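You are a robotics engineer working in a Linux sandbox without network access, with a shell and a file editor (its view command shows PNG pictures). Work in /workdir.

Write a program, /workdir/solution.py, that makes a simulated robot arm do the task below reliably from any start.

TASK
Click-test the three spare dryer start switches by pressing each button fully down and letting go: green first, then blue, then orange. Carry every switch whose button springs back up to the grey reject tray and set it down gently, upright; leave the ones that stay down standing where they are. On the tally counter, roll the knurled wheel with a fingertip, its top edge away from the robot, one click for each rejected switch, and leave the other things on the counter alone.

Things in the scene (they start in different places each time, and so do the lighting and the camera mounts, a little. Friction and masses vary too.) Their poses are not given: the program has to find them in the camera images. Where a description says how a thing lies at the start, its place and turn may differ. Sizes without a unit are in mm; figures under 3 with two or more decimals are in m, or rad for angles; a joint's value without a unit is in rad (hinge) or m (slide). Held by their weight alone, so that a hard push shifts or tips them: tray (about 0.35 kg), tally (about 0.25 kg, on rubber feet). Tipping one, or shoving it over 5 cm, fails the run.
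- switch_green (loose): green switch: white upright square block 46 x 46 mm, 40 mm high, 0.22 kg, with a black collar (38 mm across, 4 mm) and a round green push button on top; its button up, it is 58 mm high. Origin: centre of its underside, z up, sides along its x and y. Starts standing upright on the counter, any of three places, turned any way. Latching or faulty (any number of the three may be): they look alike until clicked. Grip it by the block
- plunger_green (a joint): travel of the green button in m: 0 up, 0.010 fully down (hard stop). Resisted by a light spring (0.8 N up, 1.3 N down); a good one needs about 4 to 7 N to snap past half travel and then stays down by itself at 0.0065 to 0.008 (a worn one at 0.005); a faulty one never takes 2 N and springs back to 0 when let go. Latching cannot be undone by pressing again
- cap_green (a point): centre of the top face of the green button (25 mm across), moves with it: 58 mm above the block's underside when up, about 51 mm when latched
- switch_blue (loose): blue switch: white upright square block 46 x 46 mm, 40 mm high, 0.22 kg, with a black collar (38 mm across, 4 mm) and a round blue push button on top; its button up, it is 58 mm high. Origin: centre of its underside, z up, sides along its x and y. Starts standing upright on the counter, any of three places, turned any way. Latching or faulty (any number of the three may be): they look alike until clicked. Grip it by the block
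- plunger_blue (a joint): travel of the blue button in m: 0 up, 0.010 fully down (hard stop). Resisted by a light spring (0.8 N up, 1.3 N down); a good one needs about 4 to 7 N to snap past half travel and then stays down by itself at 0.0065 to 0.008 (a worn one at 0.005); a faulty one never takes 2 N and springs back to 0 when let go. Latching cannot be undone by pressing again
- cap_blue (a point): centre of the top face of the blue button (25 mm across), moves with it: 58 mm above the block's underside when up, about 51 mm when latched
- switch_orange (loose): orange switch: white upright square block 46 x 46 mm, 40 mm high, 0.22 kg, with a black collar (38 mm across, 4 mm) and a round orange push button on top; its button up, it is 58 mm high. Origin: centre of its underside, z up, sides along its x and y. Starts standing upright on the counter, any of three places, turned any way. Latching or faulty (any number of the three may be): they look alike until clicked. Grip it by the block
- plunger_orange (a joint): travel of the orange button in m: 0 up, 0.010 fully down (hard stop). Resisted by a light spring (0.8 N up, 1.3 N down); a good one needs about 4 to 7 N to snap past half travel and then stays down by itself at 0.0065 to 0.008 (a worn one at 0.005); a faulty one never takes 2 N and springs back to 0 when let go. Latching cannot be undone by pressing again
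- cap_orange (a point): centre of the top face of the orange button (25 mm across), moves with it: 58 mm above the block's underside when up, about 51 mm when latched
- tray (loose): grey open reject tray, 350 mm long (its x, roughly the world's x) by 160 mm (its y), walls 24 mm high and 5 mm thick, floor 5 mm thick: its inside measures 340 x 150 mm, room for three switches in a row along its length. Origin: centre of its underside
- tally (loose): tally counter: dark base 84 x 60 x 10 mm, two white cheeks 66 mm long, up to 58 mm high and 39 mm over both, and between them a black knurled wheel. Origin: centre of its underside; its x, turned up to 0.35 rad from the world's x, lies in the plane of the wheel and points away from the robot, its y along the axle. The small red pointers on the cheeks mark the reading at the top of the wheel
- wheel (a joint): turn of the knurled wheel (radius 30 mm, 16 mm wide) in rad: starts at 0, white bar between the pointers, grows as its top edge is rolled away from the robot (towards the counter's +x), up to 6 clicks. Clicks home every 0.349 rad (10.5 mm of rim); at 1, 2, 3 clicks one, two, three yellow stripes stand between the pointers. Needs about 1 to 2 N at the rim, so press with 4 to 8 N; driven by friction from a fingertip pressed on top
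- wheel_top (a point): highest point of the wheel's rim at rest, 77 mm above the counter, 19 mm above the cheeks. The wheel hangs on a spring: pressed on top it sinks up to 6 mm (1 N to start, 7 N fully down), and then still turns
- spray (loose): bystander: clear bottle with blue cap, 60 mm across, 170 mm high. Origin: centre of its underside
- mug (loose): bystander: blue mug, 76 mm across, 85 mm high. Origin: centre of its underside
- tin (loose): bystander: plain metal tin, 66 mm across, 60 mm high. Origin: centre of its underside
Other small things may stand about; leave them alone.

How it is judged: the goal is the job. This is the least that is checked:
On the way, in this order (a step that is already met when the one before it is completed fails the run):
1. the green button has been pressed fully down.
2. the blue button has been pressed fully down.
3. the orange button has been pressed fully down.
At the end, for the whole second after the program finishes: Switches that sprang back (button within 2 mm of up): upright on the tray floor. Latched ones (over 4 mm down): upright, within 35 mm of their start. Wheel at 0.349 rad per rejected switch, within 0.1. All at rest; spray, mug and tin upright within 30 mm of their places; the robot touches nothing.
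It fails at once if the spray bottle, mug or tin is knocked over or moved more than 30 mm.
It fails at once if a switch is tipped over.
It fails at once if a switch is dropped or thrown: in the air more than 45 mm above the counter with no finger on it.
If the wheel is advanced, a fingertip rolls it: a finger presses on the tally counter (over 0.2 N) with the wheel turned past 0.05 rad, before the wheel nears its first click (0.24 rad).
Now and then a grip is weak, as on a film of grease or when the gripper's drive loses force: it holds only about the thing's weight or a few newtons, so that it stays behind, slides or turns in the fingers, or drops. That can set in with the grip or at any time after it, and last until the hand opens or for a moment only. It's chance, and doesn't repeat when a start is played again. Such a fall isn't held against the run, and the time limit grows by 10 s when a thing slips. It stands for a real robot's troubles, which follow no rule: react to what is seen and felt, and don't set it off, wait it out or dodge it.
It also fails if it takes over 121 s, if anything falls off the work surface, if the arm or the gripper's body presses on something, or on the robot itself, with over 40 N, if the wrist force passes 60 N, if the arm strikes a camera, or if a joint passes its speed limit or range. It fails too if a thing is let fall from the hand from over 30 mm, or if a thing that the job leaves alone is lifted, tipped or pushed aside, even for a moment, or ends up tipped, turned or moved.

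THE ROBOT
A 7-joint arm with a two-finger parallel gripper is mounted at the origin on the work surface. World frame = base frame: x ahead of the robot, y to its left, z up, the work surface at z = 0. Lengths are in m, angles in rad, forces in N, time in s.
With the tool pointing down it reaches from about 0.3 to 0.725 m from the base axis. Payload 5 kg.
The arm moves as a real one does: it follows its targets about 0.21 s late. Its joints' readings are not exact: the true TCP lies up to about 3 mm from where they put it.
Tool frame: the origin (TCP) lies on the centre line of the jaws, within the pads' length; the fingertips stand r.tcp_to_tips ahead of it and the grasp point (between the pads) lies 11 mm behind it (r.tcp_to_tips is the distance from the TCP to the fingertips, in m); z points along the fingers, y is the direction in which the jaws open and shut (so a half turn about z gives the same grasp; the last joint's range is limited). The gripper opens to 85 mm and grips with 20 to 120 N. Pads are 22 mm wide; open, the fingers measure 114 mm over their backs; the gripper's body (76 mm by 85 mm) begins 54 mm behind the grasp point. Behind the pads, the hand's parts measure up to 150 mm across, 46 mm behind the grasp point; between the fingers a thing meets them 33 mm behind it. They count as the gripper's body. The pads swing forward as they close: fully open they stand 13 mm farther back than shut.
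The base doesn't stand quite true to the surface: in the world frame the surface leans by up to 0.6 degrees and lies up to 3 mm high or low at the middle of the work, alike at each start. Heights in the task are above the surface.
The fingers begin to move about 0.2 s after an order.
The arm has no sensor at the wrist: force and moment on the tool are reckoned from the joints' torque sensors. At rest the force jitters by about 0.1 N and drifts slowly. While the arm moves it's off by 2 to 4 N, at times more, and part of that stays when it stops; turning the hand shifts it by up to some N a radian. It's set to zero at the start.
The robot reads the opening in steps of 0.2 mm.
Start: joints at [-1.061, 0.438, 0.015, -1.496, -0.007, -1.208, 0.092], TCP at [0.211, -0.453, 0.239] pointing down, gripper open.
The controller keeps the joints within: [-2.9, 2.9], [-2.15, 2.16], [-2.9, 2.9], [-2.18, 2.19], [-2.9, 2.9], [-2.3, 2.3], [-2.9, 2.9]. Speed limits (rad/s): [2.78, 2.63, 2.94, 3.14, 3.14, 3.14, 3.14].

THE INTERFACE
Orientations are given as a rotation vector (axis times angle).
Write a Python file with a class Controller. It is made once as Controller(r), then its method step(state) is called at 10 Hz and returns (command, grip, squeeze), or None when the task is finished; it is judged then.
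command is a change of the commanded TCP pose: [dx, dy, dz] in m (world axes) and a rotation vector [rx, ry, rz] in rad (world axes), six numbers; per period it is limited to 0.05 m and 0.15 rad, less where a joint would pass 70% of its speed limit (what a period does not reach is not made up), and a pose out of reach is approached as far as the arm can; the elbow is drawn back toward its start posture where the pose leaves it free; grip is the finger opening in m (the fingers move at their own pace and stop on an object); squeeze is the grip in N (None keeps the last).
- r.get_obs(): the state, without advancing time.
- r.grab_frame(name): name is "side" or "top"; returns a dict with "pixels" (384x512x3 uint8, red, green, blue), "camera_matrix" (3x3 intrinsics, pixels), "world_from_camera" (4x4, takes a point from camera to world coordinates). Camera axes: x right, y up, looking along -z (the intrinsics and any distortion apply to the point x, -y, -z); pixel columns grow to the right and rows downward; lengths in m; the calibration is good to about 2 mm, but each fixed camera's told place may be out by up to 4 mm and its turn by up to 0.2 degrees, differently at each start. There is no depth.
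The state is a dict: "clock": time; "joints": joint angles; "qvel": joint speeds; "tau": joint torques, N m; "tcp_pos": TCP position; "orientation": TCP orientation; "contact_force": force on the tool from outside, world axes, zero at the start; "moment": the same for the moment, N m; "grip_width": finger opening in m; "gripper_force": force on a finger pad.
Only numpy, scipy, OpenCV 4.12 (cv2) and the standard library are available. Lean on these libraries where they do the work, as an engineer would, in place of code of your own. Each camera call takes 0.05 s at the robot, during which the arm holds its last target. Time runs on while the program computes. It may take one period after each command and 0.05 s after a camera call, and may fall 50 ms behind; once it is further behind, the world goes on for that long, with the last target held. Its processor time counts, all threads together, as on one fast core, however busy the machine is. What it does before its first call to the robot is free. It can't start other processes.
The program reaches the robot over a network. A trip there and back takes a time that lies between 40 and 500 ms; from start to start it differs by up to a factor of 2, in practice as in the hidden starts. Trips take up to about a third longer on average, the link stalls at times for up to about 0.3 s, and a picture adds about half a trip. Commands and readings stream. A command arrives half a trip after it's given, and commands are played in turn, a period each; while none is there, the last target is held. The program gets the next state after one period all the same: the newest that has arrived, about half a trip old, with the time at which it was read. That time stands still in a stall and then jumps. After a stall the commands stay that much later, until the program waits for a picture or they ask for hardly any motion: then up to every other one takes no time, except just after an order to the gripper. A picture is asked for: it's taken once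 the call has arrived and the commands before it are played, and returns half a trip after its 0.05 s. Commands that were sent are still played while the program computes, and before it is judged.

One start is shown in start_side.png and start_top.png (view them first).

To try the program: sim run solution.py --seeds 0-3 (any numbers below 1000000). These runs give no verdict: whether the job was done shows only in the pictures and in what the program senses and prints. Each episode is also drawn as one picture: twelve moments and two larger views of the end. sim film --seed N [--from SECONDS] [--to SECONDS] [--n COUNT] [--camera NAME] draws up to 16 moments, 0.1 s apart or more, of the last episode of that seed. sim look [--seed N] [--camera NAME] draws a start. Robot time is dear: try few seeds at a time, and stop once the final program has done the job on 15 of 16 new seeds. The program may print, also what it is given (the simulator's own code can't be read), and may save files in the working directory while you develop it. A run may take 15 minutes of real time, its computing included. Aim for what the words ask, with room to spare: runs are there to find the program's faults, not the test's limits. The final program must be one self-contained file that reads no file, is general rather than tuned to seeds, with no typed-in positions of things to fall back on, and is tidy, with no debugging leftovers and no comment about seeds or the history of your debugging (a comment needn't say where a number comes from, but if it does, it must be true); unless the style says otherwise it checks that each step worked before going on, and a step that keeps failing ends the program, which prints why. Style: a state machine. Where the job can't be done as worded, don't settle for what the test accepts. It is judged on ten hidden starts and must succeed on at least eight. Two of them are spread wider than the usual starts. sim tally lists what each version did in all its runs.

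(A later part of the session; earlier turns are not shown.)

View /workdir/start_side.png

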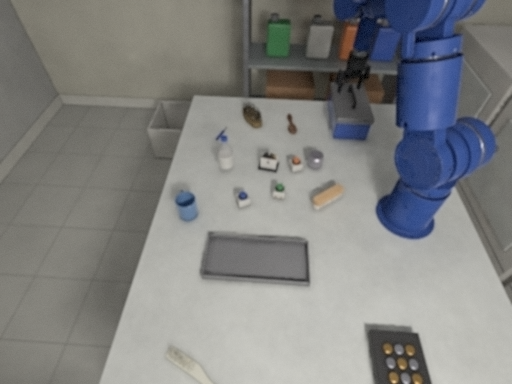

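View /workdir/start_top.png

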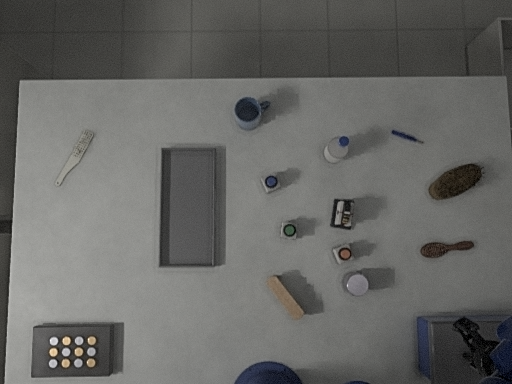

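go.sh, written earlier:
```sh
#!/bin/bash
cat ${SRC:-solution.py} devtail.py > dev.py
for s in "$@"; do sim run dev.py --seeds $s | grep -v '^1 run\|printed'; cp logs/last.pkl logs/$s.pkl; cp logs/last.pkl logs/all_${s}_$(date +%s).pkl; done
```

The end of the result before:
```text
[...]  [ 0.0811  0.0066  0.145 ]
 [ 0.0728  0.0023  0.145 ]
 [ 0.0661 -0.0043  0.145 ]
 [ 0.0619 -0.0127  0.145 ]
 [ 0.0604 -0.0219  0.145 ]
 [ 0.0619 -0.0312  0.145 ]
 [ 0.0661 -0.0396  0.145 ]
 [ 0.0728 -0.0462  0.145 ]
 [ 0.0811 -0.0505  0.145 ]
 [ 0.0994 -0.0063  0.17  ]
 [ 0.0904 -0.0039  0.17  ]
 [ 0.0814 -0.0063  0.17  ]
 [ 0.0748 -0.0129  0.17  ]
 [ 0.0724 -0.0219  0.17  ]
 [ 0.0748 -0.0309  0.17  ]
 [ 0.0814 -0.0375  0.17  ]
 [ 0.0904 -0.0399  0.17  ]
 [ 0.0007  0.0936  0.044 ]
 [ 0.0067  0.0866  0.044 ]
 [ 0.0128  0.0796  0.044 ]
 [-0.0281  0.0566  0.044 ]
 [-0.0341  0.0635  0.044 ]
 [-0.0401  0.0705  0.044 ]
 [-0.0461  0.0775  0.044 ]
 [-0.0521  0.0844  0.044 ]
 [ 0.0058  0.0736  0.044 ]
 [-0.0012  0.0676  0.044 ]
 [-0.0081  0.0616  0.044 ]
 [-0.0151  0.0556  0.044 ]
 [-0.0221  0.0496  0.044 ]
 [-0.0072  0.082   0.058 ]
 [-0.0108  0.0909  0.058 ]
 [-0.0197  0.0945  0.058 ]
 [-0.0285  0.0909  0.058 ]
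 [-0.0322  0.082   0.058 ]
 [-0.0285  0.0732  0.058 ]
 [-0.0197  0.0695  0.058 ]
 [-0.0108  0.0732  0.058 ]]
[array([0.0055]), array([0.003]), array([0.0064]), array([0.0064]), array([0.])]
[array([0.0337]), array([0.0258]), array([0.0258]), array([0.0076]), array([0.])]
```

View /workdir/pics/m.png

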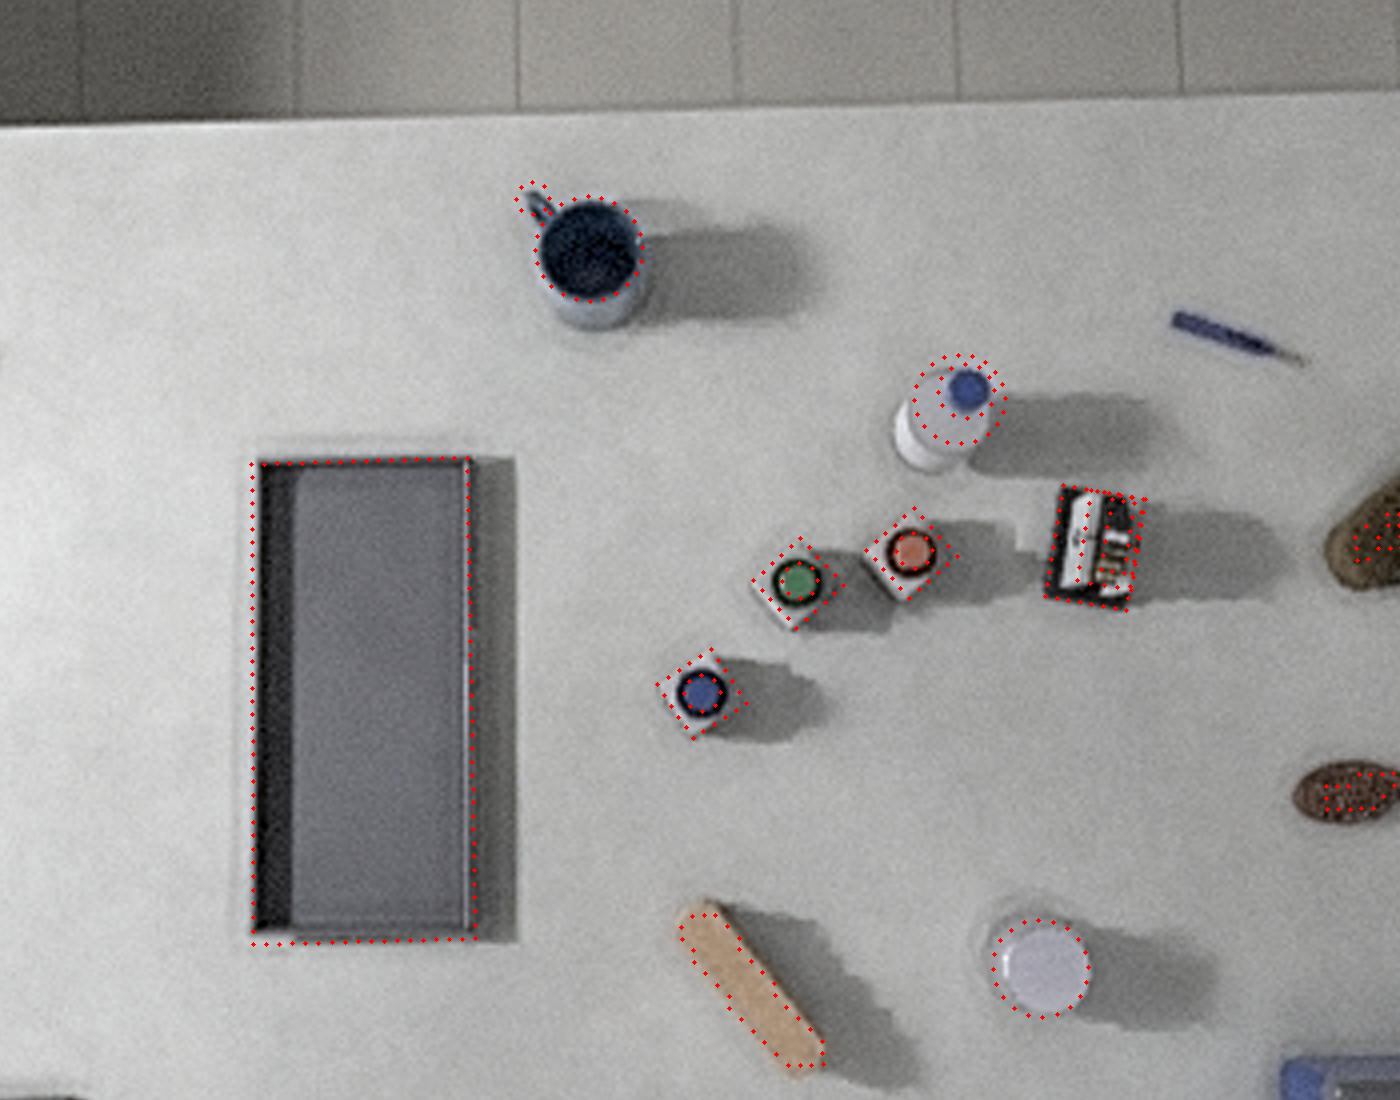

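```bash
cd /workdir && wc -l solution.py && cat solution.py | sed -n 1,520p
```

```bash
cd /workdir && cat solution.py | sed -n 520,1100p; cat t4.py; cat go.sh
```

```text
1063 solution.py
"""Click-test three dryer switches, carry the faulty ones to the tray and count them on the tally.

Things are found by fitting drawn models to the two camera pictures.  Heights, and whether a
button springs back, are felt with the finger pads.  The job is a state machine (see Controller).
"""
import cv2
import numpy as np
from scipy import ndimage, optimize, sparse
from scipy.sparse.csgraph import dijkstra
from scipy.spatial.transform import Rotation

cv2.setNumThreads(1)

COLOURS = ("green", "blue", "orange")

# Sizes of the things, m and rad.
BLOCK, BLOCK_H, COLLAR_R, COLLAR_H = 0.046, 0.040, 0.019, 0.044
CAP_R, CAP_H, TRAVEL = 0.0125, 0.058, 0.010
TRAY_L, TRAY_W, TRAY_H, TRAY_WALL, TRAY_FLOOR = 0.350, 0.160, 0.024, 0.005, 0.005
WHEEL_R, WHEEL_TOP, CHEEK_H, CLICK = 0.030, 0.077, 0.058, 0.349
BOTTLE_R, BOTTLE_H, MUG_R, MUG_H, TIN_R, TIN_H = 0.030, 0.170, 0.038, 0.085, 0.033, 0.060
CLUTTER_H = 0.050       # height assumed for things that are seen but not known

# The hand and its use.
PERIOD = 0.1
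SQUEEZE = 20.0
GRIP_Z = 0.019          # TCP above the underside of a gripped switch
GRIP_GAP = 0.042        # wider than the collar, so that a lost switch is not caught by its top
RELEASE_GAP = 0.064
MOST_SLIP = 0.026       # a block that has slid further than this has left the pads
SAFE_Z = 0.085          # TCP height at which the fingers clear a switch
PAD_TOUCH = 0.15        # N on a pad that counts as a touch
WHEEL_DEPTH = 0.0051    # how far the wheel is pressed in, which takes about 5 N
FORWARD_LOSS = 0.0033   # rim travel lost in a stroke; the hand draws back as it lifts off,
BACKWARD_LOSS = 0.0012  # so less is lost when rolling back
WHEEL_TOLERANCE = 0.07
ATTEMPTS = 4


class Failure(Exception):
    """A step that cannot be completed; ends the program."""


# ------------------------------------------------------------------ geometry

def turn(yaw):
    c, s = np.cos(yaw), np.sin(yaw)
    return np.array([[c, -s], [s, c]])


def placed(points, pose):
    """Points of a thing's own frame in the world, for a pose (x, y, yaw)."""
    points = np.array(points, float)
    points[..., :2] = points[..., :2] @ turn(pose[2]).T + pose[:2]
    return points


def rectangle(length, width):
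    return np.array([[1, 1], [-1, 1], [-1, -1], [1, -1]]) * [length / 2, width / 2]


def circle(radius, n=12):
    a = np.arange(n) * 2 * np.pi / n
    return radius * np.c_[np.cos(a), np.sin(a)]


def line(start, end, spacing):
    return np.linspace(start, end, int(np.linalg.norm(np.subtract(end, start)) / spacing) + 2)


def outline(corners, spacing=0.010):
    return np.concatenate([line(a, b, spacing)[1:] for a, b in zip(corners, np.roll(corners, 1, 0))])


def at_height(xy, z):
    xy = np.asarray(xy, float)
    return np.concatenate([xy, np.full(xy.shape[:-1] + (1,), z)], -1)


def bearing(place):
    return np.arctan2(place[1], place[0])


def nearest_twin(yaw, to):
    """The same grasp, turned by half turns to lie closest to a given yaw."""
    return to + (yaw - to + np.pi / 2) % np.pi - np.pi / 2


# ------------------------------------------------------------------ pictures

MAP_STEP = 0.002
MAP_X = np.arange(0.16, 0.90, MAP_STEP)
MAP_Y = np.arange(-0.52, 0.56, MAP_STEP)
MAP_XY = np.stack(np.meshgrid(MAP_X, MAP_Y, indexing="ij"), -1)
MAP_RANGE = np.linalg.norm(MAP_XY, axis=-1)
IN_REACH = (MAP_RANGE > 0.27) & (MAP_RANGE < 0.78) & (MAP_XY[..., 0] > 0.24)


class View:
    """One camera's picture, scaled so that the counter has the colour (1, 1, 1)."""

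    BLUR = {"top": 0.35, "side": 0.95}      # pixels

    def __init__(self, name, frame):
        self.blur = self.BLUR[name]
        pose = np.asarray(frame["world_from_camera"])
        self.eye = pose[:3, 3]
        self.matrix = frame["camera_matrix"] @ np.diag([1, -1, -1]) @ pose[:3, :3].T
        self.image = frame["pixels"].astype(np.float32)
        self.image /= np.median(self.sample(at_height(MAP_XY[::4, ::4], 0))[IN_REACH[::4, ::4]], axis=0)

    def project(self, points):
        q = (points - self.eye) @ self.matrix.T
        return q[..., :2] / q[..., 2:]

    def locate(self, pixel, z):
        """The place at height z that shows at a pixel."""
        ray = np.linalg.solve(self.matrix, [*pixel, 1])
        return (self.eye + ray * (z - self.eye[2]) / ray[2])[:2]

    def sample(self, points):
        uv = self.project(points).astype(np.float32)
        return cv2.remap(self.image, uv[..., 0], uv[..., 1], cv2.INTER_LINEAR,
                         borderMode=cv2.BORDER_REPLICATE)

    def plan(self, z):
        """The picture redrawn on the map grid, true for things at height z."""
        grid = np.array([[0, MAP_STEP, MAP_X[0]], [MAP_STEP, 0, MAP_Y[0]], [0, 0, z]])
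        grid[:, 2] -= self.eye
        return cv2.warpPerspective(self.image, self.matrix @ grid, (len(MAP_Y), len(MAP_X)),
                                   flags=cv2.INTER_LINEAR | cv2.WARP_INVERSE_MAP,
                                   borderMode=cv2.BORDER_REPLICATE)


def grey_of(image):
    return (image[..., 0] + image[..., 1] + image[..., 2]) / 3


def tint(image, colour):
    red, green, blue = np.moveaxis(image, -1, 0)
    if colour == "green":
        return green - np.maximum(red, blue)
    if colour == "blue":
        return blue - np.maximum(red, green)
    return red - green


def ring_mean(plan, inner, outer):
    n = int(outer / MAP_STEP) + 1
    radius = np.hypot(*np.mgrid[-n:n + 1, -n:n + 1]) * MAP_STEP
    kernel = ((radius >= inner) & (radius <= outer)).astype(np.float32)
    return cv2.filter2D(plan, -1, kernel / kernel.sum())


def peak(score):
    index = np.unravel_index(np.argmax(score), score.shape)
    return MAP_XY[index].copy(), float(score[index])


def away_from(places, distance):
    keep = np.ones(MAP_RANGE.shape, bool)
    for place in places:
        keep &= (MAP_X[:, None] - place[0]) ** 2 + (MAP_Y - place[1]) ** 2 > distance ** 2
    return keep


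def inside_tray(points, tray, margin):
    local = (np.asarray(points) - tray[:2]) @ turn(tray[2])
    return ((np.abs(local[..., 0]) < TRAY_L / 2 - margin) & (np.abs(local[..., 1]) < TRAY_W / 2 - margin))


# ------------------------------------------------------------------ model fitting
# A model is a list of (shade, face), drawn in order.  A face is a convex polygon, anticlockwise
# seen from outside.  Faces with the same shade share one colour; shade 0 is the background.

def prism(corners, bottom, top, side_shades, top_shade):
    low, high = at_height(corners, bottom), at_height(corners, top)
    sides = [(shade, np.array([low[i - 1], low[i], high[i], high[i - 1]]))
             for i, shade in enumerate(side_shades)]
    return sides + [(top_shade, high)]


def switch_model(floor, depth):
    """The block, and the round parts on it."""
    block = prism(rectangle(BLOCK, BLOCK), floor, floor + BLOCK_H, (1, 2, 3, 4), 5)
    collar = prism(circle(COLLAR_R), floor + BLOCK_H, floor + COLLAR_H, [6] * 12, 6)
    cap = prism(circle(CAP_R), floor + COLLAR_H, floor + CAP_H - depth, [7] * 12, 8)
    return block, collar + cap


def wheel_rim(angles, y):
    """Points on the wheel, by their angle from its top towards the tally's +x."""
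    angles, y = np.broadcast_arrays(angles, y)
    return np.stack([WHEEL_R * np.sin(angles), y, WHEEL_TOP + WHEEL_R * (np.cos(angles) - 1)], -1)


def tally_model(angle):
    def band(start, end, shade):
        start, end = np.clip([start, end], -1.4, 1.4)
        return shade, wheel_rim([start, end, end, start], [-0.008, -0.008, 0.008, 0.008])

    far, near = (prism(rectangle(0.066, 0.008) + [0, y], 0.010, CHEEK_H, [2] * 4, 3)
                 for y in (-0.0155, 0.0155))
    steps = np.linspace(-1.4, 1.4, 8)
    wheel = [(4, wheel_rim(steps, 0.008)), (4, wheel_rim(steps[::-1], -0.008))]
    wheel += [band(a, b, 4) for a, b in zip(steps, steps[1:])]
    wheel += [band(angle - k * CLICK - 0.1, angle - k * CLICK + 0.1, 6 if k else 5) for k in range(4)]
    return prism(rectangle(0.084, 0.060), 0, 0.010, [1] * 4, 1) + far + wheel + near


TALLY_GREYS = np.array([0.9, 0.25, 1.05, 1.05, 0.2, 1.2, 0.7], np.float32)      # by shade


class Patch:
    """The pixels round one thing in one view, to be compared with a drawn model."""

    FINE = 4        # drawn points per pixel, each way

    def __init__(self, view, model, pose, rim=4):
        self.view = view
        uv = self.corners(model, pose)
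        size = np.array(view.image.shape[1::-1])
        self.origin = np.clip(uv.min(0).astype(int) - rim - 1, 0, size - 8)
        end = np.clip(uv.max(0).astype(int) + rim + 3, self.origin + 8, size)
        self.shape = tuple((end - self.origin)[::-1])
        body = np.zeros(self.shape, np.uint8)
        cv2.fillConvexPoly(body, cv2.convexHull(np.round(uv - self.origin).astype(np.int32)), 1)
        self.mask = ndimage.distance_transform_edt(body == 0) <= rim
        self.pixels = view.image[self.origin[1]:end[1], self.origin[0]:end[0]][self.mask]
        # The background varies with direction from the thing, because of its shadow.
        rows, cols = np.indices(self.shape)
        angle = np.arctan2(rows - self.shape[0] / 2, cols - self.shape[1] / 2)[self.mask]
        self.ground = np.stack([np.ones_like(angle)] + [
            wave(k * angle) for k in (1, 2, 3) for wave in (np.cos, np.sin)], 1)

    def corners(self, model, pose):
        return self.view.project(placed(np.concatenate([face for _, face in model]), pose))

    def draw(self, model, pose):
        """The share of each pixel that each shade covers."""
        shades = np.zeros(np.multiply(self.shape, self.FINE), np.uint8)
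        uv = (self.corners(model, pose) - self.origin + 0.5) * self.FINE - 0.5
        uv, start = np.round(uv * 16).astype(np.int32), 0
        for shade, face in model:
            polygon = uv[start:start + len(face)]
            start += len(face)
            if cv2.contourArea(polygon, oriented=True) < 0:
                cv2.fillConvexPoly(shades, polygon, shade, shift=4)
        count = max(shade for shade, _ in model) + 1
        cover = cv2.resize(np.eye(count, dtype=np.float32).take(shades, 0), self.shape[::-1],
                           interpolation=cv2.INTER_AREA)
        return cv2.GaussianBlur(cover, (0, 0), self.view.blur)

    def misfit(self, model, pose):
        """Mean squared difference from the picture, with the best colour for each shade."""
        cover = self.draw(model, pose)[self.mask]
        basis = np.c_[cover[:, 1:], cover[:, :1] * self.ground]
        normal = basis.T @ basis + 0.01 * np.eye(basis.shape[1])
        colours = np.linalg.solve(normal, basis.T @ (self.pixels - 1))
        return np.mean((basis @ colours + 1 - self.pixels) ** 2)


def refine(cost, start, steps):
    start, steps = np.asarray(start, float), np.asarray(steps, float)
    simplex = np.vstack([np.zeros(len(start)), np.eye(len(start))])
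    best = optimize.minimize(lambda p: cost(start + p * steps), simplex[0], method="Nelder-Mead",
                             options=dict(initial_simplex=simplex, xatol=0.1, fatol=1, maxfev=70))
    return start + best.x * steps


# ------------------------------------------------------------------ finding things

def spot_button(top, colour):
    """Rough place of a coloured disc inside a dark ring on something bright."""
    plan = top.plan(0.05)
    grey, hue = grey_of(plan), tint(plan, colour)
    disc = ring_mean(hue, 0, 0.009)
    disc = np.minimum(disc, disc - ring_mean(hue, 0.021, 0.025))
    collar = ring_mean(grey, 0.014, 0.017)
    ring = np.minimum(ring_mean(grey, 0.021, 0.025) - collar, 4 * (ring_mean(grey, 0, 0.009) - collar))
    place, score = peak(np.clip(disc, 0, 0.15) * np.clip(ring, 0, None) * IN_REACH)
    if score < 0.015:
        raise Failure(f"the {colour} switch is not to be seen standing upright")
    return place


def fit_switch(top, side, place, floor=0.0):
    """Pose of a switch as the top camera has it, and its place as the side camera has it."""
    block, knob = switch_model(floor, 0.0)
    model, patches, places = block + knob, [], []
    for view, step in ((top, 0.002), (side, 0.004)):
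        patch = Patch(view, model, [*place, 0])
        place = refine(lambda p: patch.misfit(knob, [*p, 0]), place, [step] * 2)
        patches.append(patch)
        places.append(place)
    yaw = min(np.arange(12) * np.pi / 24, key=lambda yaw: sum(
        np.log(patch.misfit(model, [*place, yaw])) for patch, place in zip(patches, places)))
    pose = refine(lambda p: patches[0].misfit(model, p), [*places[0], yaw], [0.001, 0.001, 0.05])
    return pose, refine(lambda p: patches[1].misfit(model, [*p, pose[2]]), places[1], [0.002] * 2)


def spot_tally(top, free, angle):
    """Rough pose of the tally: the spot of strong contrast that looks most like its model."""
    grey = grey_of(top.plan(0.03))
    contrast = np.abs(grey - cv2.GaussianBlur(grey, (0, 0), 3))
    likely = ring_mean(contrast * free, 0, 0.04) * IN_REACH * free
    picture, model, trials = grey_of(top.image), tally_model(angle), []
    for _ in range(4):
        place, _ = peak(likely)
        likely *= away_from([place], 0.05)
        patch = Patch(top, model, [*place, 0], rim=3)
        size = np.array(patch.shape[::-1])
        around = cv2.getRectSubPix(picture, size + 20, patch.origin + (size - 1) / 2)
        for yaw in np.arange(-0.9, 0.91, 0.2):
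            template = patch.draw(model, [*place, yaw]) @ TALLY_GREYS
            _, match, _, at = cv2.minMaxLoc(cv2.matchTemplate(around, template, cv2.TM_CCOEFF_NORMED))
            trials.append((match, *top.locate(top.project(at_height(place, 0.04)) + at - 10, 0.04), yaw))
    match, *pose = max(trials)
    if match < 0.5:
        raise Failure("the tally counter is not to be seen")
    return pose


def fit_tally(top, side, pose, angle):
    """Pose of the tally as the top camera has it, and its place as the side camera has it."""
    model = tally_model(angle)
    patch = Patch(top, model, pose, rim=3)
    pose = refine(lambda p: patch.misfit(model, p), pose, [0.002, 0.002, 0.08])
    patch = Patch(side, model, pose)
    return pose, refine(lambda p: patch.misfit(model, [*p, pose[2]]), pose[:2], [0.004] * 2)


def read_wheel(top, pose):
    """The wheel's turn, from its rim: a white bar, three groups of yellow stripes, then red."""
    angles, turns = np.arange(-0.75, 0.76, 0.025), np.arange(-0.4, 1.8, 0.005)
    rim = placed(wheel_rim(angles[:, None], np.linspace(-0.004, 0.004, 5)), pose)
    red, green, blue = top.sample(rim).mean(1).T
    seen = np.r_[green - green.mean(), 3 * (green - blue), 3 * (red - green)]
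    along = angles - turns[:, None]
    bright = sum(height * np.exp(-0.5 * ((along + k * CLICK) / 0.095) ** 2)
                 for k, height in enumerate((0.9, 0.35, 0.5, 0.55)))
    drawn = np.c_[bright - bright.mean(1, keepdims=True),
                  0.3 * np.interp(along, [-1.4, -1.2, -0.6, -0.1], [0, 1, 1, 0]),
                  0.45 * np.interp(along, [-1.5, -1.1], [1, 0])]
    return turns[np.argmin(((drawn - seen) ** 2).sum(1))]


def find_tray(top):
    """Pose of the tray: the rectangle of its size whose four sides all show as thin lines."""
    grey = cv2.GaussianBlur(grey_of(top.plan(TRAY_H)), (0, 0), 1)
    lines = cv2.GaussianBlur(np.abs(cv2.Laplacian(grey, -1)), (0, 0), 1.2)
    corners = rectangle(TRAY_L - TRAY_WALL, TRAY_W - TRAY_WALL)
    sides = np.linspace(corners, np.roll(corners, 1, 0), 24, axis=1)

    coarse = cv2.dilate(np.clip(lines - np.median(lines), 0, 0.03), np.ones((3, 3), np.uint8))[::3, ::3]
    padded, trials = np.pad(coarse, 36), []
    for yaw in np.arange(-0.6, 0.61, 0.04):
        cells = np.round(sides[:, ::2] @ turn(yaw).T / (3 * MAP_STEP)).astype(int) + 36
        each = [np.mean([padded[i:i + coarse.shape[0], j:j + coarse.shape[1]] for i, j in side], 0)
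                for side in cells]
        _, score, _, (j, i) = cv2.minMaxLoc((np.mean(each, 0) + np.min(each, 0)) * IN_REACH[::3, ::3])
        trials.append((score, MAP_X[3 * i], MAP_Y[3 * j], yaw))
    score, *pose = max(trials)
    if score < 0.02:
        raise Failure("the tray is not to be seen")

    def faintness(pose):
        cells = (placed(sides, pose).reshape(-1, 2) - MAP_XY[0, 0]) / MAP_STEP
        return -np.sqrt(ndimage.map_coordinates(lines, cells.T, order=1)).mean()

    shifts = np.arange(-0.020, 0.021, 0.004)
    pose = min((np.add(pose, [dx, dy, turned]) for dx in shifts for dy in shifts
                for turned in np.arange(-0.06, 0.07, 0.02)), key=faintness)
    return refine(faintness, pose, [0.002, 0.002, 0.01])


def find_bottle(top, side, free):
    """The blue disc that both cameras place at the height of the bottle's cap."""
    scores = []
    for view, z in ((top, BOTTLE_H), (side, BOTTLE_H - 0.007)):
        blue = tint(view.plan(z), "blue")
        scores.append(np.clip(ring_mean(blue, 0, 0.011) - ring_mean(blue, 0.020, 0.028), 0, None))
    return peak(scores[0] * cv2.dilate(scores[1], np.ones((9, 9), np.uint8)) * free)[0]


def find_mug(top, side, free):
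    """Places of the mug, a big blue disc in both views, and of its handle."""
    def blueness(image):
        return (image[..., 2] - image[..., 0]) / (grey_of(image) + 0.1)

    above, aside = (np.clip(blueness(view.plan(MUG_H - 0.01)), 0, 0.2) for view in (top, side))
    disc = ring_mean(above, 0, MUG_R) - ring_mean(above, MUG_R + 0.006, MUG_R + 0.02)
    place, _ = peak(disc * np.minimum(ring_mean(aside, 0, MUG_R), 0.12) * free)
    ring = place + circle(MUG_R + 0.018, 48)
    blue = ndimage.gaussian_filter1d(blueness(top.sample(at_height(ring, 0.06)[None])[0]), 1, mode="wrap")
    return place, ring[np.argmax(blue)]


def find_tin(top, side, free):
    """The round edge of the size of the tin's lid that both cameras place at its height."""
    def roundness(view):
        grey = cv2.GaussianBlur(grey_of(view.plan(TIN_H)), (0, 0), 0.8)
        dx, dy = cv2.Sobel(grey, -1, 0, 1, scale=1 / 8), cv2.Sobel(grey, -1, 1, 0, scale=1 / 8)
        score = np.zeros_like(grey)
        for c, s in circle(1.0, 24)[:12].astype(np.float32):
            edge = np.clip(np.abs(dx * c + dy * s) - np.abs(dx * s - dy * c), -0.015, 0.015)
            shift = np.round(np.array([c, s]) * TIN_R / MAP_STEP).astype(int)
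            score += np.roll(edge, shift, (0, 1)) + np.roll(edge, -shift, (0, 1))
        return cv2.GaussianBlur(score, (0, 0), 1)

    return peak((roundness(top) + 0.5 * cv2.dilate(roundness(side), np.ones((9, 9), np.uint8))) * free)[0]


def find_clutter(top, free):
    """Points on whatever else differs from the counter by more than a shadow does."""
    plan = cv2.GaussianBlur(top.plan(CLUTTER_H / 2), (0, 0), 1.5)
    grey = grey_of(plan)
    coloured = np.abs(plan[..., 0] - plan[..., 2]) + np.abs(plan[..., 0] - plan[..., 1]) > 0.2
    odd = (coloured | (grey < 0.3) | (grey > 1.4)) & free & (MAP_RANGE < 0.82)
    odd = ndimage.binary_opening(odd[::2, ::2], np.ones((2, 2)))[::2, ::2]
    return MAP_XY[::4, ::4][odd & ~ndimage.binary_erosion(odd)]


class Scene:
    """Where everything stands.  Poses are (x, y, yaw)."""

    def __init__(self, top, side):
        fits = [fit_switch(top, side, spot_button(top, colour)) for colour in COLOURS]
        tray = find_tray(top)
        free = (MAP_RANGE > 0.25) & (MAP_XY[..., 0] > 0.24) & ~inside_tray(MAP_XY, tray, -0.012)
        free &= away_from([pose for pose, _ in fits], 0.045)
        bottle = find_bottle(top, side, free)
        mug, handle = find_mug(top, side, free & away_from([bottle], 0.07))
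        free &= away_from([bottle, mug], 0.055)
        fits.append(fit_tally(top, side, spot_tally(top, free, 0.0), 0.0))
        tally = fits[-1][0]
        self.wheel_zero = read_wheel(top, tally)
        free &= away_from([tally], 0.06)
        tin = find_tin(top, side, free)
        clutter = find_clutter(top, free & away_from([tin, handle], 0.04) & away_from([bottle], 0.08))

        # Both cameras are a little out, independently, so the truth most likely lies between them.
        # The side camera counts for less along y, which it sees foreshortened.
        gap = np.median([place - pose[:2] for pose, place in fits], axis=0)
        self.shift = np.append(np.clip(gap, -0.012, 0.012) * [0.45, 0.3], 0)
        self.switches = {colour: pose + self.shift for colour, (pose, _) in zip(COLOURS, fits)}
        self.tray, self.tally = tray + self.shift, tally + self.shift
        self.fixed = np.concatenate([
            at_height(outline(placed(rectangle(TRAY_L, TRAY_W), tray)), TRAY_H),
            at_height(bottle + circle(BOTTLE_R, 20), BOTTLE_H - 0.025),
            at_height(bottle + circle(0.018), BOTTLE_H),
            at_height(mug + circle(MUG_R, 24), MUG_H),
            at_height(handle + circle(0.012, 8), MUG_H - 0.005),
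            at_height(tin + circle(TIN_R, 20), TIN_H),
            at_height(clutter, CLUTTER_H)]) + self.shift

    def floor(self, place):
        return TRAY_FLOOR if inside_tray(place[:2], self.tray, 0) else 0.0

    def in_tray(self, colour):
        return inside_tray(self.switches[colour][:2], self.tray, TRAY_WALL + BLOCK / 2 - 0.002)

    def look_for_switch(self, top, side, colour):
        place = spot_button(top, colour)
        self.switches[colour] = fit_switch(top, side, place, self.floor(place))[0] + self.shift

    def look_at_tally(self, top, side, angle):
        """Find the tally afresh and give the turn of its wheel, expected to be near `angle`."""
        pose = spot_tally(top, ~away_from([self.tally], 0.07), angle)
        for _ in range(2):
            pose, _ = fit_tally(top, side, pose, angle)
            angle = read_wheel(top, pose)
        self.tally = pose + self.shift
        return angle - self.wheel_zero

    def obstacles(self, but=None):
        """Points along the upper edges of everything, save the named switch or the "tally"."""
        parts = [self.fixed]
        if but != "tally":
            for length, width, z in ((0.084, 0.060, 0.010), (0.066, 0.039, CHEEK_H), (0.050, 0.016, WHEEL_TOP)):
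                parts.append(at_height(outline(placed(rectangle(length, width), self.tally)), z))
        for colour, pose in self.switches.items():
            if colour != but:
                floor = self.floor(pose)
                parts.append(at_height(outline(placed(rectangle(BLOCK, BLOCK), pose)), floor + COLLAR_H))
                parts.append(at_height(pose[:2] + circle(CAP_R, 8), floor + CAP_H))
        return np.concatenate(parts)


# ------------------------------------------------------------------ keeping clear

def hand_boxes(opening, loaded=False):
    """The hand as boxes reaching upwards: half size along tool x and y, and underside above the TCP."""
    boxes = [(0.012, opening / 2 + 0.0145, -0.008),         # fingers
             (0.019, opening / 2 + 0.025, 0.028),           # their links
             (0.019, 0.063 + 0.14 * opening, 0.050),        # knuckles
             (0.040, 0.043, 0.063),                         # body
             (0.060, 0.060, 0.140)]                         # wrist
    return boxes + [(BLOCK / 2, BLOCK / 2, -GRIP_Z - MOST_SLIP)] * loaded


def clearance(points, places, z, yaw, boxes):
    """Distance from the hand to the nearest obstacle, for each of some TCP places."""
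    places = np.atleast_2d(places)
    c, s = np.cos(np.reshape(yaw, (-1, 1))), np.sin(np.reshape(yaw, (-1, 1)))
    nearest = np.full(len(places), 0.1)
    for half_x, half_y, underside in boxes:
        gap = np.maximum(z + underside - points[:, 2], 0)
        near = gap < 0.035
        if near.any():
            dx, dy = points[near, 0] - places[:, :1], points[near, 1] - places[:, 1:2]
            out_x = np.maximum(np.abs(dx * c + dy * s) - half_x, 0)
            out_y = np.maximum(np.abs(dy * c - dx * s) - half_y, 0)
            nearest = np.minimum(nearest, np.sqrt((out_x ** 2 + out_y ** 2 + gap[near] ** 2).min(1)))
    return nearest


def plan_route(points, start, goal, z, yaw, boxes):
    """Corners of a level route that keeps clear of the obstacles, or None."""
    step, wanted = 0.0125, 0.025
```

```text
    step, wanted = 0.0125, 0.025
    low, high = np.minimum(start, goal) - 0.15, np.maximum(start, goal) + 0.15
    grid = np.stack(np.meshgrid(*(np.arange(a, b, step) for a, b in zip(low, high)), indexing="ij"), -1)
    cells = grid.reshape(-1, 2)

    def room(places):
        # What passes below the load, even if that has slid down, is no obstacle at all.
        return clearance(points[points[:, 2] > z - GRIP_Z - MOST_SLIP + 0.001], places, z, yaw, boxes)

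    free = room(cells)
    least = min(0.012, *(0.7 * room([start, goal])))
    reach = np.linalg.norm(cells, axis=1)
    usable = (free > least) & (reach > 0.3) & (reach < max(0.73, np.linalg.norm(start) + step))
    toll = 1 + 8 * np.clip(1 - free / wanted, 0, None)
    index = np.arange(len(cells)).reshape(grid.shape[:2])
    a, b = np.concatenate([[p.ravel(), q.ravel()] for p, q in (
        (index[1:], index[:-1]), (index[:, 1:], index[:, :-1]),
        (index[1:, 1:], index[:-1, :-1]), (index[1:, :-1], index[:-1, 1:]))], axis=1)
    a, b = a[usable[a] & usable[b]], b[usable[a] & usable[b]]
    cost = np.linalg.norm(cells[a] - cells[b], axis=1) * (toll[a] + toll[b]) / 2
    first, last = (np.argmin(np.linalg.norm(cells - end, axis=1) + ~usable) for end in (start, goal))
    total, previous = dijkstra(sparse.csr_matrix((cost, (a, b)), shape=(len(cells),) * 2),
                               directed=False, indices=last, return_predecessors=True)
    if total[first] > np.linalg.norm(goal - start) * 2 + 0.25 or np.linalg.norm(cells[first] - start) > 0.02:
        return None
    chain = [first]
    while chain[-1] != last:
        chain.append(previous[chain[-1]])
    path = np.vstack([start, cells[chain[1:-1]], goal])

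    # Straighten the path wherever that brings it no closer to anything.
    free, corners, i = np.minimum(room(path), wanted), [start], 0
    while i < len(path) - 1:
        i = next(j for j in range(len(path) - 1, i, -1) if j == i + 1 or
                 room(line(path[i], path[j], 0.008)).min() >= 0.9 * free[i:j + 1].min())
        corners.append(path[i])
    return np.array(corners)


# ------------------------------------------------------------------ motion

class Arm:
    """Streams motion commands.  Each move is a generator that yields one command a period."""

    def __init__(self, state):
        self.state = state
        self.target = np.array(state["tcp_pos"], float)
        self.attitude = Rotation.from_rotvec(state["orientation"])
        self.yaw = bearing(self.attitude.apply([1, 0, 0]))
        self.opening = state["grip_width"]

    @property
    def position(self):
        return np.asarray(self.state["tcp_pos"])

    @property
    def pad_force(self):
        return self.state["gripper_force"]

    @property
    def support(self):
        return self.state["contact_force"][2]

    def command(self, target, yaw=None):
        self.yaw = self.yaw if yaw is None else yaw
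        attitude = Rotation.from_euler("xz", [np.pi, self.yaw])
        change = np.r_[target - self.target, (attitude * self.attitude.inv()).as_rotvec()]
        self.target, self.attitude = np.array(target, float), attitude
        return change, self.opening, SQUEEZE

    def command_height(self, z):
        return self.command(at_height(self.target[:2], z))

    def wait(self, seconds):
        for _ in range(round(seconds / PERIOD)):
            yield self.command(self.target)

    def until(self, condition, seconds):
        """Hold still until a condition holds; tells whether it did."""
        for _ in range(round(seconds / PERIOD)):
            if condition():
                return True
            yield self.command(self.target)
        return condition()

    def arrive(self, above, aside=0.005):
        """Wait until the readings show the arm at its target; make up for motion that was lost."""
        def there():
            miss = self.position - self.target
            return np.linalg.norm(miss[:2]) < aside and abs(miss[2]) < above

        for _ in range(2):
            if (yield from self.until(there, 2.5)):
                return
            goal, self.target = self.target, self.position.copy()
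            yield from self.follow([goal], speed=0.05)
        if not (yield from self.until(there, 2.5)):
            raise Failure(f"the arm does not get to {self.target.round(3)}")

    @staticmethod
    def ease(distance, speed, acceleration, turned=0.0):
        """Shares of a move, one a period, starting and ending at rest."""
        seconds = max(1.5 * distance / speed, np.sqrt(6 * distance / acceleration), 1.1 * turned, 0.2)
        u = np.linspace(0, 1, int(np.ceil(seconds / PERIOD)) + 1)[1:]
        return u * u * (3 - 2 * u)

    def follow(self, corners, speed=0.3, acceleration=1.2):
        """Move along straight lines through the corners."""
        corners = np.vstack([self.target, corners])
        along = np.r_[0, np.cumsum(np.linalg.norm(np.diff(corners, axis=0), axis=1))]
        for u in self.ease(along[-1], speed, acceleration):
            yield self.command([np.interp(u * along[-1], along, axis) for axis in corners.T])

    def to_height(self, z, speed=0.3, acceleration=1.2):
        if abs(z - self.target[2]) > 1e-4:
            yield from self.follow([at_height(self.target[:2], z)], speed, acceleration)

    def travel(self, points, place, z, yaw):
        """Swing round the base to a pose, over the top of the obstacles on the way."""
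        start = np.array([np.linalg.norm(self.target[:2]), bearing(self.target), self.yaw])
        change = [np.linalg.norm(place), bearing(place), yaw] - start
        length = np.hypot(change[0], change[1] * (start[0] + change[0] / 2))
        turned = max(abs(change[1]), abs(change[2]), abs(change[2] - change[1]))
        shares = self.ease(np.hypot(length, 2 * (z - self.target[2])), 0.45, 1.5, turned)
        radii, angles, yaws = (start + np.outer(shares, change)).T
        places = radii[:, None] * np.c_[np.cos(angles), np.sin(angles)]
        boxes = hand_boxes(max(self.opening, self.state["grip_width"]))
        level = next((level for level in np.arange(SAFE_Z, 0.21, 0.015)
                      if clearance(points, places, level, yaws, boxes).min() > 0.018), 0.21)
        yield from self.to_height(max(level, self.target[2]))
        # Any further height is gained early on the way, and given up late.
        climb = max(level, z) - self.target[2]
        heights = self.target[2] + climb * (1 - (1 - shares) ** 2 if climb > 0 else shares ** 2)
        for place, height, yaw in zip(places, heights, yaws):
            yield self.command(at_height(place, height), yaw)
        yield from self.to_height(z)

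    def feel_down(self, touching, lowest, speed, lead, patience=2.0):
        """Sink until a touch shows; gives the height where it began, or None.

        Readings come late, so the target is never more than `lead` below the last one,
        and at the `lowest` height it waits for them for `patience` seconds.
        """
        clear, waited = self.position[2], 0
        while not touching():
            clear = self.position[2]
            z = min(self.target[2], max(self.target[2] - speed * PERIOD, clear - lead, lowest))
            waited = waited + 1 if self.target[2] - z < 1e-5 else 0
            if waited * PERIOD > (patience if z <= lowest else 3.0):
                return None
            yield self.command_height(z)
        # When readings were missed, err on the high side, which presses less.
        return max((clear + self.position[2]) / 2, clear - 0.0006)


# ------------------------------------------------------------------ the job

class Grip:
    """How a switch hangs in the fingers.  The pad force stays very steady unless it slides."""

    def __init__(self, height, z):
        self.height = height            # TCP above the switch's underside
        self.airborne_z = z + 0.003
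        self.forces = []

    def note(self, arm):
        if arm.position[2] > self.airborne_z:
            self.forces.append(arm.pad_force)

    @property
    def disturbed(self):
        return not self.forces or np.ptp(self.forces) > 0.08


class Controller:
    """The state machine.  A state is a generator of commands that returns the next state.

    survey -> click (three times) -> choose
    choose -> pick -> carry -> set_down -> choose       for each switch that sprang back
    choose -> roll -> inspect                           once they are all in the tray
    pick, carry, set_down -> lost or let_go -> inspect  when a grip fails
    inspect -> choose, or the end when the pictures show the job done
    """

    def __init__(self, r):
        self.robot = r
        self.arm = self.scene = self.home = None
        self.untested = list(COLOURS)
        self.rejects = []
        self.levels = {}        # height of the counter in the arm's readings, felt at each switch
        self.button_z = {}      # TCP height at which the fingertips first met each button
        self.wheel = 0.0        # turn of the wheel, as last seen or rolled
        self.wheel_z = None     # TCP height at which the fingertips meet the wheel
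        self.wheel_depth = WHEEL_DEPTH
        self.colour = self.route = self.carry_z = self.grip = None      # of the switch in hand
        self.attempts = {}
        self.machine = self.run()

    def step(self, state):
        if self.arm is None:
            self.arm = Arm(state)
            self.home = self.arm.target.copy(), self.arm.yaw
        self.arm.state = state
        return next(self.machine, None)

    def run(self):
        state = self.survey
        try:
            while state:
                state = yield from state()
        except Failure as failure:
            self.say(f"stopping: {failure}")
            yield from self.withdraw()

    def say(self, text):
        print(f"{self.arm.state['clock']:5.1f} s  {text}")

    def attempt(self, step):
        self.attempts[step] = self.attempts.get(step, 0) + 1
        if self.attempts[step] > ATTEMPTS:
            raise Failure(f"{ATTEMPTS} attempts to {step} have failed")

    def views(self):
        return [View(name, self.robot.grab_frame(name)) for name in ("top", "side")]

    def level(self, place):
        """Height of the counter near a place, from the nearest buttons touched so far."""
        if not self.levels:
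            return 0.0
        weights = [1 / (np.linalg.norm(np.subtract(at, place[:2])) + 0.01) ** 2 for at in self.levels]
        return np.average(list(self.levels.values()), weights=weights)

    def withdraw(self):
        if not self.has_block() and self.arm.target[2] < 0.1:
            yield from self.arm.to_height(0.1)
        yield from self.arm.wait(0.5)

    # --- states

    def survey(self):
        while self.scene is None:
            self.attempt("find the things")
            try:
                self.scene = Scene(*self.views())
            except Failure as failure:
                self.say(failure)
                yield from self.arm.wait(0.2)
        return self.click

    def click(self):
        """Press the next button to its stop, then feel whether it follows the fingers back up."""
        arm, colour = self.arm, self.untested[0]
        self.attempt(f"press the {colour} button")
        place = self.scene.switches[colour][:2]
        expected = self.level(place) + CAP_H + self.robot.tcp_to_tips
        yaws = bearing(place) + np.radians(np.arange(-90, 91, 15))
        room = clearance(self.scene.obstacles(but=colour), [place] * len(yaws), expected - TRAVEL,
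                         yaws, hand_boxes(0))
        yaw = yaws[np.argmax(np.minimum(room, 0.03) - 0.002 * np.abs(yaws - arm.yaw))]
        arm.opening = 0.0
        yield from arm.travel(self.scene.obstacles(), place, expected + (0.006 if self.levels else 0.010), yaw)
        yield from arm.arrive(above=0.012)
        if colour not in self.button_z:
            touch = yield from arm.feel_down(lambda: arm.pad_force > PAD_TOUCH, expected - 0.009, 0.008, 0.008)
            if touch is not None:
                self.button_z[colour] = touch
        if colour not in self.button_z or not (yield from self.press(self.button_z[colour])):
            self.say(f"the {colour} button was not felt to reach its stop")
            yield from self.look_again([colour])
            return self.click
        top = arm.position[2] + TRAVEL
        sprang_back = yield from self.follows_up(top)
        self.say(f"{colour} " + ("sprang back" if sprang_back else "latched"))
        if sprang_back:
            self.rejects.append(colour)
        self.levels[tuple(place)] = top - CAP_H - self.robot.tcp_to_tips
        self.untested.pop(0)
        return self.click if self.untested else self.choose

    def choose(self):
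        """Take the reject nearest the tray first, which clears the way for the others."""
        yield from ()       # this state needs no motion
        waiting = [colour for colour in self.rejects if not self.scene.in_tray(colour)]
        if waiting:
            self.colour = max(waiting, key=lambda colour: self.scene.switches[colour][1])
            return self.pick
        return self.roll if abs(self.wheel - CLICK * len(self.rejects)) > WHEEL_TOLERANCE else self.inspect

    def pick(self):
        arm, colour = self.arm, self.colour
        self.attempt(f"carry the {colour} switch")
        pose = self.scene.switches[colour]
        yaw, opening = self.plan_grip(colour)
        self.route, self.carry_z = self.plan_carry(colour, yaw)
        yield from arm.to_height(max(arm.target[2], SAFE_Z))
        arm.opening = opening
        yield from arm.travel(self.scene.obstacles(), pose[:2], SAFE_Z, yaw)
        yield from arm.arrive(above=0.05, aside=0.008)
        if not (yield from arm.until(lambda: arm.state["grip_width"] > opening - 0.004, 2.0)):
            raise Failure("the fingers do not open")
        ground = self.level(pose) + self.scene.floor(pose)
        yield from arm.to_height(ground + GRIP_Z - 0.0025, speed=0.1)
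        # The pads swing forward as they close, so the hand eases up to keep the load off the counter.
        yield from arm.to_height(ground + GRIP_Z + 0.002, speed=0.014)
        arm.opening = GRIP_GAP
        yield from arm.wait(0.2)
        if not (yield from arm.until(lambda: arm.pad_force > SQUEEZE / 2 and self.has_block(), 2.5)):
            self.say(f"the fingers did not get a firm grip on the {colour} block")
            return self.let_go
        self.grip = Grip(arm.position[2] - ground, arm.position[2])
        return self.carry

    def carry(self):
        """Lift the switch and take it along its route, watching the grip all the way."""
        arm = self.arm
        z = self.level(self.route[0]) + self.carry_z

        def moves():
            yield from arm.to_height(z, speed=0.1, acceleration=0.5)
            yield from arm.arrive(above=0.012, aside=0.01)
            for corner in self.route[1:]:
                yield from arm.follow([at_height(corner, z)], speed=0.22, acceleration=0.8)
            yield from arm.arrive(above=0.01, aside=0.015)

        for command in moves():
            yield command
            self.grip.note(arm)
            if not self.has_block():
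                return self.lost
        return self.set_down

    def set_down(self):
        """Lower the switch until the tray takes its weight; feel all the way if it may hang low."""
        arm, colour, grip = self.arm, self.colour, self.grip
        place = arm.target[:2]
        landing = self.level(place) + self.scene.floor(place) + grip.height

        def move(z):
            if z > arm.target[2]:
                yield arm.command_height(z)         # call off a descent that is under way
                yield from arm.wait(1.2)
            yield from arm.to_height(z, speed=0.06, acceleration=0.3)
            yield from arm.until(lambda: arm.position[2] < z + 0.0015, 2.0)

        def landed():
            load = arm.support - support
            return load > 6 or (load > 1.5 and arm.pad_force > pad + 0.2) or not self.has_block()

        support, touch = arm.support, None
        if not grip.disturbed:
            for command in move(landing + 0.002):
                yield command
                grip.note(arm)
                if grip.disturbed:
                    break
        if grip.disturbed and self.has_block():
            self.say(f"the {colour} switch may have slid in the fingers")
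            for command in move(landing + 0.002 + MOST_SLIP):
                yield command
                if not self.has_block():
                    break
        pad = arm.pad_force
        if grip.disturbed:
            touch = yield from arm.feel_down(landed, landing + 0.002, 0.003, 0.0022, patience=0)
        if touch is None:
            touch = yield from arm.feel_down(landed, landing - 0.006, 0.0017, 0.0016)
        if not self.has_block():
            return self.lost
        if touch is None:
            self.say(f"the {colour} switch was not felt to land")
            return self.let_go
        yield arm.command_height(touch + 0.001)
        yield from self.release()
        self.scene.switches[colour] = np.array([*place, arm.yaw])
        self.say(f"{colour} is set down")
        return self.choose

    def lost(self):
        """Get the empty fingers away from the fallen switch."""
        self.say(f"the {self.colour} switch slipped out of the fingers")
        yield from self.arm.to_height(max(self.arm.target[2], SAFE_Z + 0.015), acceleration=3.0)
        return self.inspect

    def let_go(self):
        yield from self.release()
        return self.inspect

    def roll(self):
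        """Roll the wheel towards the number of rejects, one click a stroke."""
        arm, tally = self.arm, self.scene.tally
        self.attempt("set the tally")
        forward = turn(tally[2])[:, 0]
        expected = self.level(tally) + WHEEL_TOP + self.robot.tcp_to_tips
        # The fingertips are longest across the jaws, so that way is preferred for the stroke.
        yaws = [nearest_twin(tally[2] + quarter, bearing(tally)) for quarter in (0, np.pi / 2)]
        room = [clearance(self.scene.obstacles(but="tally"), tally[:2] + np.outer([-0.017, 0.009], forward),
                          expected - WHEEL_DEPTH, yaw, hand_boxes(0)).min() for yaw in yaws]
        yaw = yaws[0] if room[0] > min(0.010, room[1]) else yaws[1]
        goal = CLICK * len(self.rejects)
        sense = np.sign(goal - self.wheel)
        strokes = max(1, round(abs(goal - self.wheel) / CLICK))
        yield from arm.to_height(max(arm.target[2], SAFE_Z))
        arm.opening = 0.0
        for left in range(strokes, 0, -1):
            reading = goal - sense * (left - 1) * CLICK
            stroke = ((reading - self.wheel) * WHEEL_R + (FORWARD_LOSS if sense > 0 else -BACKWARD_LOSS)) * forward
            # The fingertips' leading edge would push the tally along, so the stroke starts a little ahead.
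            start = tally[:2] - stroke / 2 + 0.002 * sense * forward
            # A sloping run-in takes up the joints' friction in the direction of the stroke.
            run_in = start - 0.012 * sense * forward
            if left == strokes:
                yield from arm.travel(self.scene.obstacles(), run_in, expected + 0.012, yaw)
                yield from arm.arrive(above=0.03, aside=0.008)
            else:
                yield from arm.follow([at_height(run_in, expected + 0.012)], speed=0.1)
            yield from arm.follow([at_height(start, expected + 0.003)], speed=0.035)
            if not (yield from self.stroke_wheel(stroke, sense, expected)):
                self.say("the wheel was not felt")
                self.wheel_z = None
                return self.inspect
            self.wheel = reading
        return self.inspect

    def inspect(self):
        """Stand clear and check the switches and the tally in the pictures."""
        top, side = yield from self.look_again(COLOURS)
        scene, before = self.scene, self.scene.tally
        self.wheel = scene.look_at_tally(top, side, self.wheel)
        if np.linalg.norm(scene.tally[:2] - before[:2]) > 0.005:
            self.say("the tally has slid; a firmer press will hold it down")
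            self.wheel_depth = WHEEL_DEPTH + 0.0008
        in_tray = [colour for colour in self.rejects if scene.in_tray(colour)]
        self.say(f"seen: tally at {self.wheel / CLICK:.2f} clicks, in the tray: {', '.join(in_tray) or 'none'}")
        if in_tray == self.rejects and abs(self.wheel - CLICK * len(self.rejects)) <= WHEEL_TOLERANCE:
            self.say("done")
            return None
        return self.choose

    # --- shared steps

    def look_again(self, colours):
        """Go back to the start pose, out of the cameras' way, and find some switches afresh."""
        place, yaw = self.home
        yield from self.arm.to_height(max(self.arm.target[2], 0.12))
        yield from self.arm.travel(self.scene.obstacles(), place[:2], place[2], yaw)
        top, side = self.views()
        for colour in colours:
            self.scene.look_for_switch(top, side, colour)
        return top, side

    def press(self, top):
        """Push a button from the height `top` down to its stop; tells whether the stop was felt."""
        arm = self.arm

        def at_stop():
            return top - arm.position[2] > TRAVEL - 0.002 and arm.pad_force > 1.5

        yield from arm.to_height(top - TRAVEL - 0.0008, speed=0.015)
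        pressed = yield from arm.until(at_stop, 1.3)
        while not pressed and arm.pad_force < 8 and arm.target[2] > top - TRAVEL - 0.004:
            yield arm.command_height(arm.target[2] - 0.0006)
            pressed = yield from arm.until(at_stop, 0.8)
        return pressed

    def follows_up(self, top):
        """Let a button go.  A latched one stays 5 mm down or more; a sprung one is felt above that."""
        arm, felt = self.arm, {}
        yield from arm.to_height(top - 0.0015, speed=0.04)
        for period in range(50):
            depth = top - arm.position[2]
            if depth < 0.0037 and (depth > 0.0008 or arm.pad_force > PAD_TOUCH):
                felt[arm.state["clock"]] = arm.pad_force > PAD_TOUCH
            if len(felt) > 1 or (felt and depth < 0.0008):
                return any(felt.values())
            if depth < 0.0008:
                break
            # Joint friction can swallow a reversal this small, so the target creeps on upwards.
            yield arm.command_height(min(arm.target[2] + 0.0003 * (period > 10), top + 0.006))
        # The hand passed that stretch between two readings: feel for the button from above.
        yield from arm.to_height(top + 0.012)
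        yield from arm.arrive(above=0.008)
        return (yield from arm.feel_down(lambda: arm.pad_force > PAD_TOUCH, top - 0.003, 0.005, 0.004)) is not None

    def stroke_wheel(self, stroke, sense, expected):
        """Press on the wheel, move along `stroke` and lift off; tells whether the wheel was felt."""
        arm = self.arm
        if self.wheel_z is None:
            yield from arm.arrive(above=0.006)
            self.wheel_z = yield from arm.feel_down(lambda: arm.pad_force > PAD_TOUCH,
                                                    expected - 0.008, 0.005, 0.004)
            if self.wheel_z is None:
                return False
        # The hand sags when it is drawn towards the base, so it presses less deeply that way.
        yield from arm.to_height(self.wheel_z - self.wheel_depth + 0.002 * (sense < 0), speed=0.02)
        yield from arm.wait(0.2)
        yield from arm.follow([arm.target + at_height(stroke, 0)], speed=0.02)
        yield from arm.wait(0.3)
        felt = yield from arm.until(lambda: arm.pad_force > 0.75, 0.6)
        yield from arm.to_height(self.wheel_z + 0.014, speed=0.05)
        if not (yield from arm.until(lambda: arm.position[2] > self.wheel_z - 0.002, 4.0)):
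            raise Failure("the hand does not lift off the wheel")
        return felt

    def has_block(self):
        return -0.0025 < self.arm.state["grip_width"] - BLOCK < 0.008      # wider if it sits askew

    def release(self):
        arm = self.arm
        arm.opening = RELEASE_GAP
        if not (yield from arm.until(lambda: arm.state["grip_width"] > RELEASE_GAP - 0.006, 3.0)):
            raise Failure("the fingers do not open")
        yield from arm.to_height(max(arm.target[2], SAFE_Z))

    def plan_grip(self, colour):
        """Yaw and opening that leave the most room round the fingers."""
        pose, points = self.scene.switches[colour], self.scene.obstacles(but=colour)
        middle = (bearing(pose) + bearing(self.scene.tray)) / 2
        options = []
        for yaw in (nearest_twin(pose[2] + quarter, middle) for quarter in (0, np.pi / 2)):
            for opening in (0.066, 0.072, 0.078):
                room = clearance(points, pose[:2], GRIP_Z, yaw, hand_boxes(opening))[0]
                merit = min(room, (opening - BLOCK) / 2) + 0.1 * min(room, 0.03) - 0.001 * abs(yaw - middle)
                options.append((merit, room, yaw, opening))
        _, room, yaw, opening = max(options)
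        if room <= 0:
            raise Failure(f"there is no room for the fingers round the {colour} switch")
        return yaw, opening

    def plan_carry(self, colour, yaw):
        """A free spot in the tray, and the lowest route to it."""
        points, tray = self.scene.obstacles(but=colour), self.scene.tray
        spots = placed(np.stack(np.mgrid[-0.12:0.121:0.01, -0.03:0.031:0.01], -1).reshape(-1, 2), tray)
        room = clearance(points, spots, TRAY_FLOOR + GRIP_Z, yaw, hand_boxes(RELEASE_GAP, loaded=True))
        reach = np.linalg.norm(spots, axis=1)
        merit = 20 * np.minimum(room, 0.022) - reach - 10 * np.abs(reach - np.clip(reach, 0.36, 0.72))
        if room[np.argmax(merit)] < 0.008:
            raise Failure("there is no free spot in the tray")
        start, goal = self.scene.switches[colour][:2], spots[np.argmax(merit)]
        for over in (TRAY_H, CAP_H + TRAY_FLOOR, MUG_H, BOTTLE_H):
            z = over + MOST_SLIP + GRIP_Z
            route = plan_route(points, start, goal, z, yaw, hand_boxes(BLOCK, loaded=True))
            if route is not None:
                return route, z
        raise Failure(f"there is no way to the tray for the {colour} switch")
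from util import *
from solution import *
import time,sys
ims=[]
seeds=list(range(20)) if len(sys.argv)<2 else [int(a) for a in sys.argv[1:]]
for s in seeds:
    d=load(s);t=time.process_time();top=View('top',d['top'][0]);side=View('side',d['side'][0])
    sc=Scene(top,side);print(s,'%.2f'%(time.process_time()-t),sc.shift,sc.wheel_zero.round(2),len(sc.fixed))
    im=cv2.resize(cv2.cvtColor(np.clip(top.image*170,0,255).astype('uint8'),cv2.COLOR_RGB2BGR),None,fx=1.5,fy=1.5,interpolation=cv2.INTER_CUBIC)
    px=lambda P:np.round((top.project(P-sc.shift)+.5)*1.5-.5).astype('int32')
    for u in px(sc.obstacles()): cv2.circle(im,tuple(map(int,u)),1,(0,0,255),-1)
    c=Controller(None);c.scene=sc
    for col in sorted(COLOURS,key=lambda k:-sc.switches[k][1])[::1 if s%2 else -1]:
        t=time.process_time()
        yaw,op=c.plan_grip(col);room=clearance(sc.obstacles(col),sc.switches[col][:2],GRIP_Z,yaw,hand_boxes(op))
        r,z=c.plan_carry(col,yaw);print('   ',col,'%.2f'%yaw,op,room,len(r),round(z-GRIP_Z,3),np.linalg.norm(r[-1]).round(3),'%.2f'%(time.process_time()-t))
        cv2.polylines(im,[px(at_height(r,.04))],False,(0,255,0),1)
        for b in hand_boxes(BLOCK,True)[::5]: cv2.polylines(im,[px(at_height(placed(rectangle(2*b[0],2*b[1]),[*r[-1],yaw]),.03))],True,(255,0,0),1)
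        sc.switches[col]=np.array([*r[-1],yaw])
    ims.append(im[110:500,160:660])
while len(ims)%4: ims.append(ims[0]*0)
cv2.imwrite('pics/m.png',np.vstack([np.hstack(ims[i:i+4]) for i in range(0,len(ims),4)]))
#!/bin/bash
cat ${SRC:-solution.py} devtail.py > dev.py
for s in "$@"; do sim run dev.py --seeds $s | grep -v '^1 run\|printed'; cp logs/last.pkl logs/$s.pkl; cp logs/last.pkl logs/all_${s}_$(date +%s).pkl; done
```

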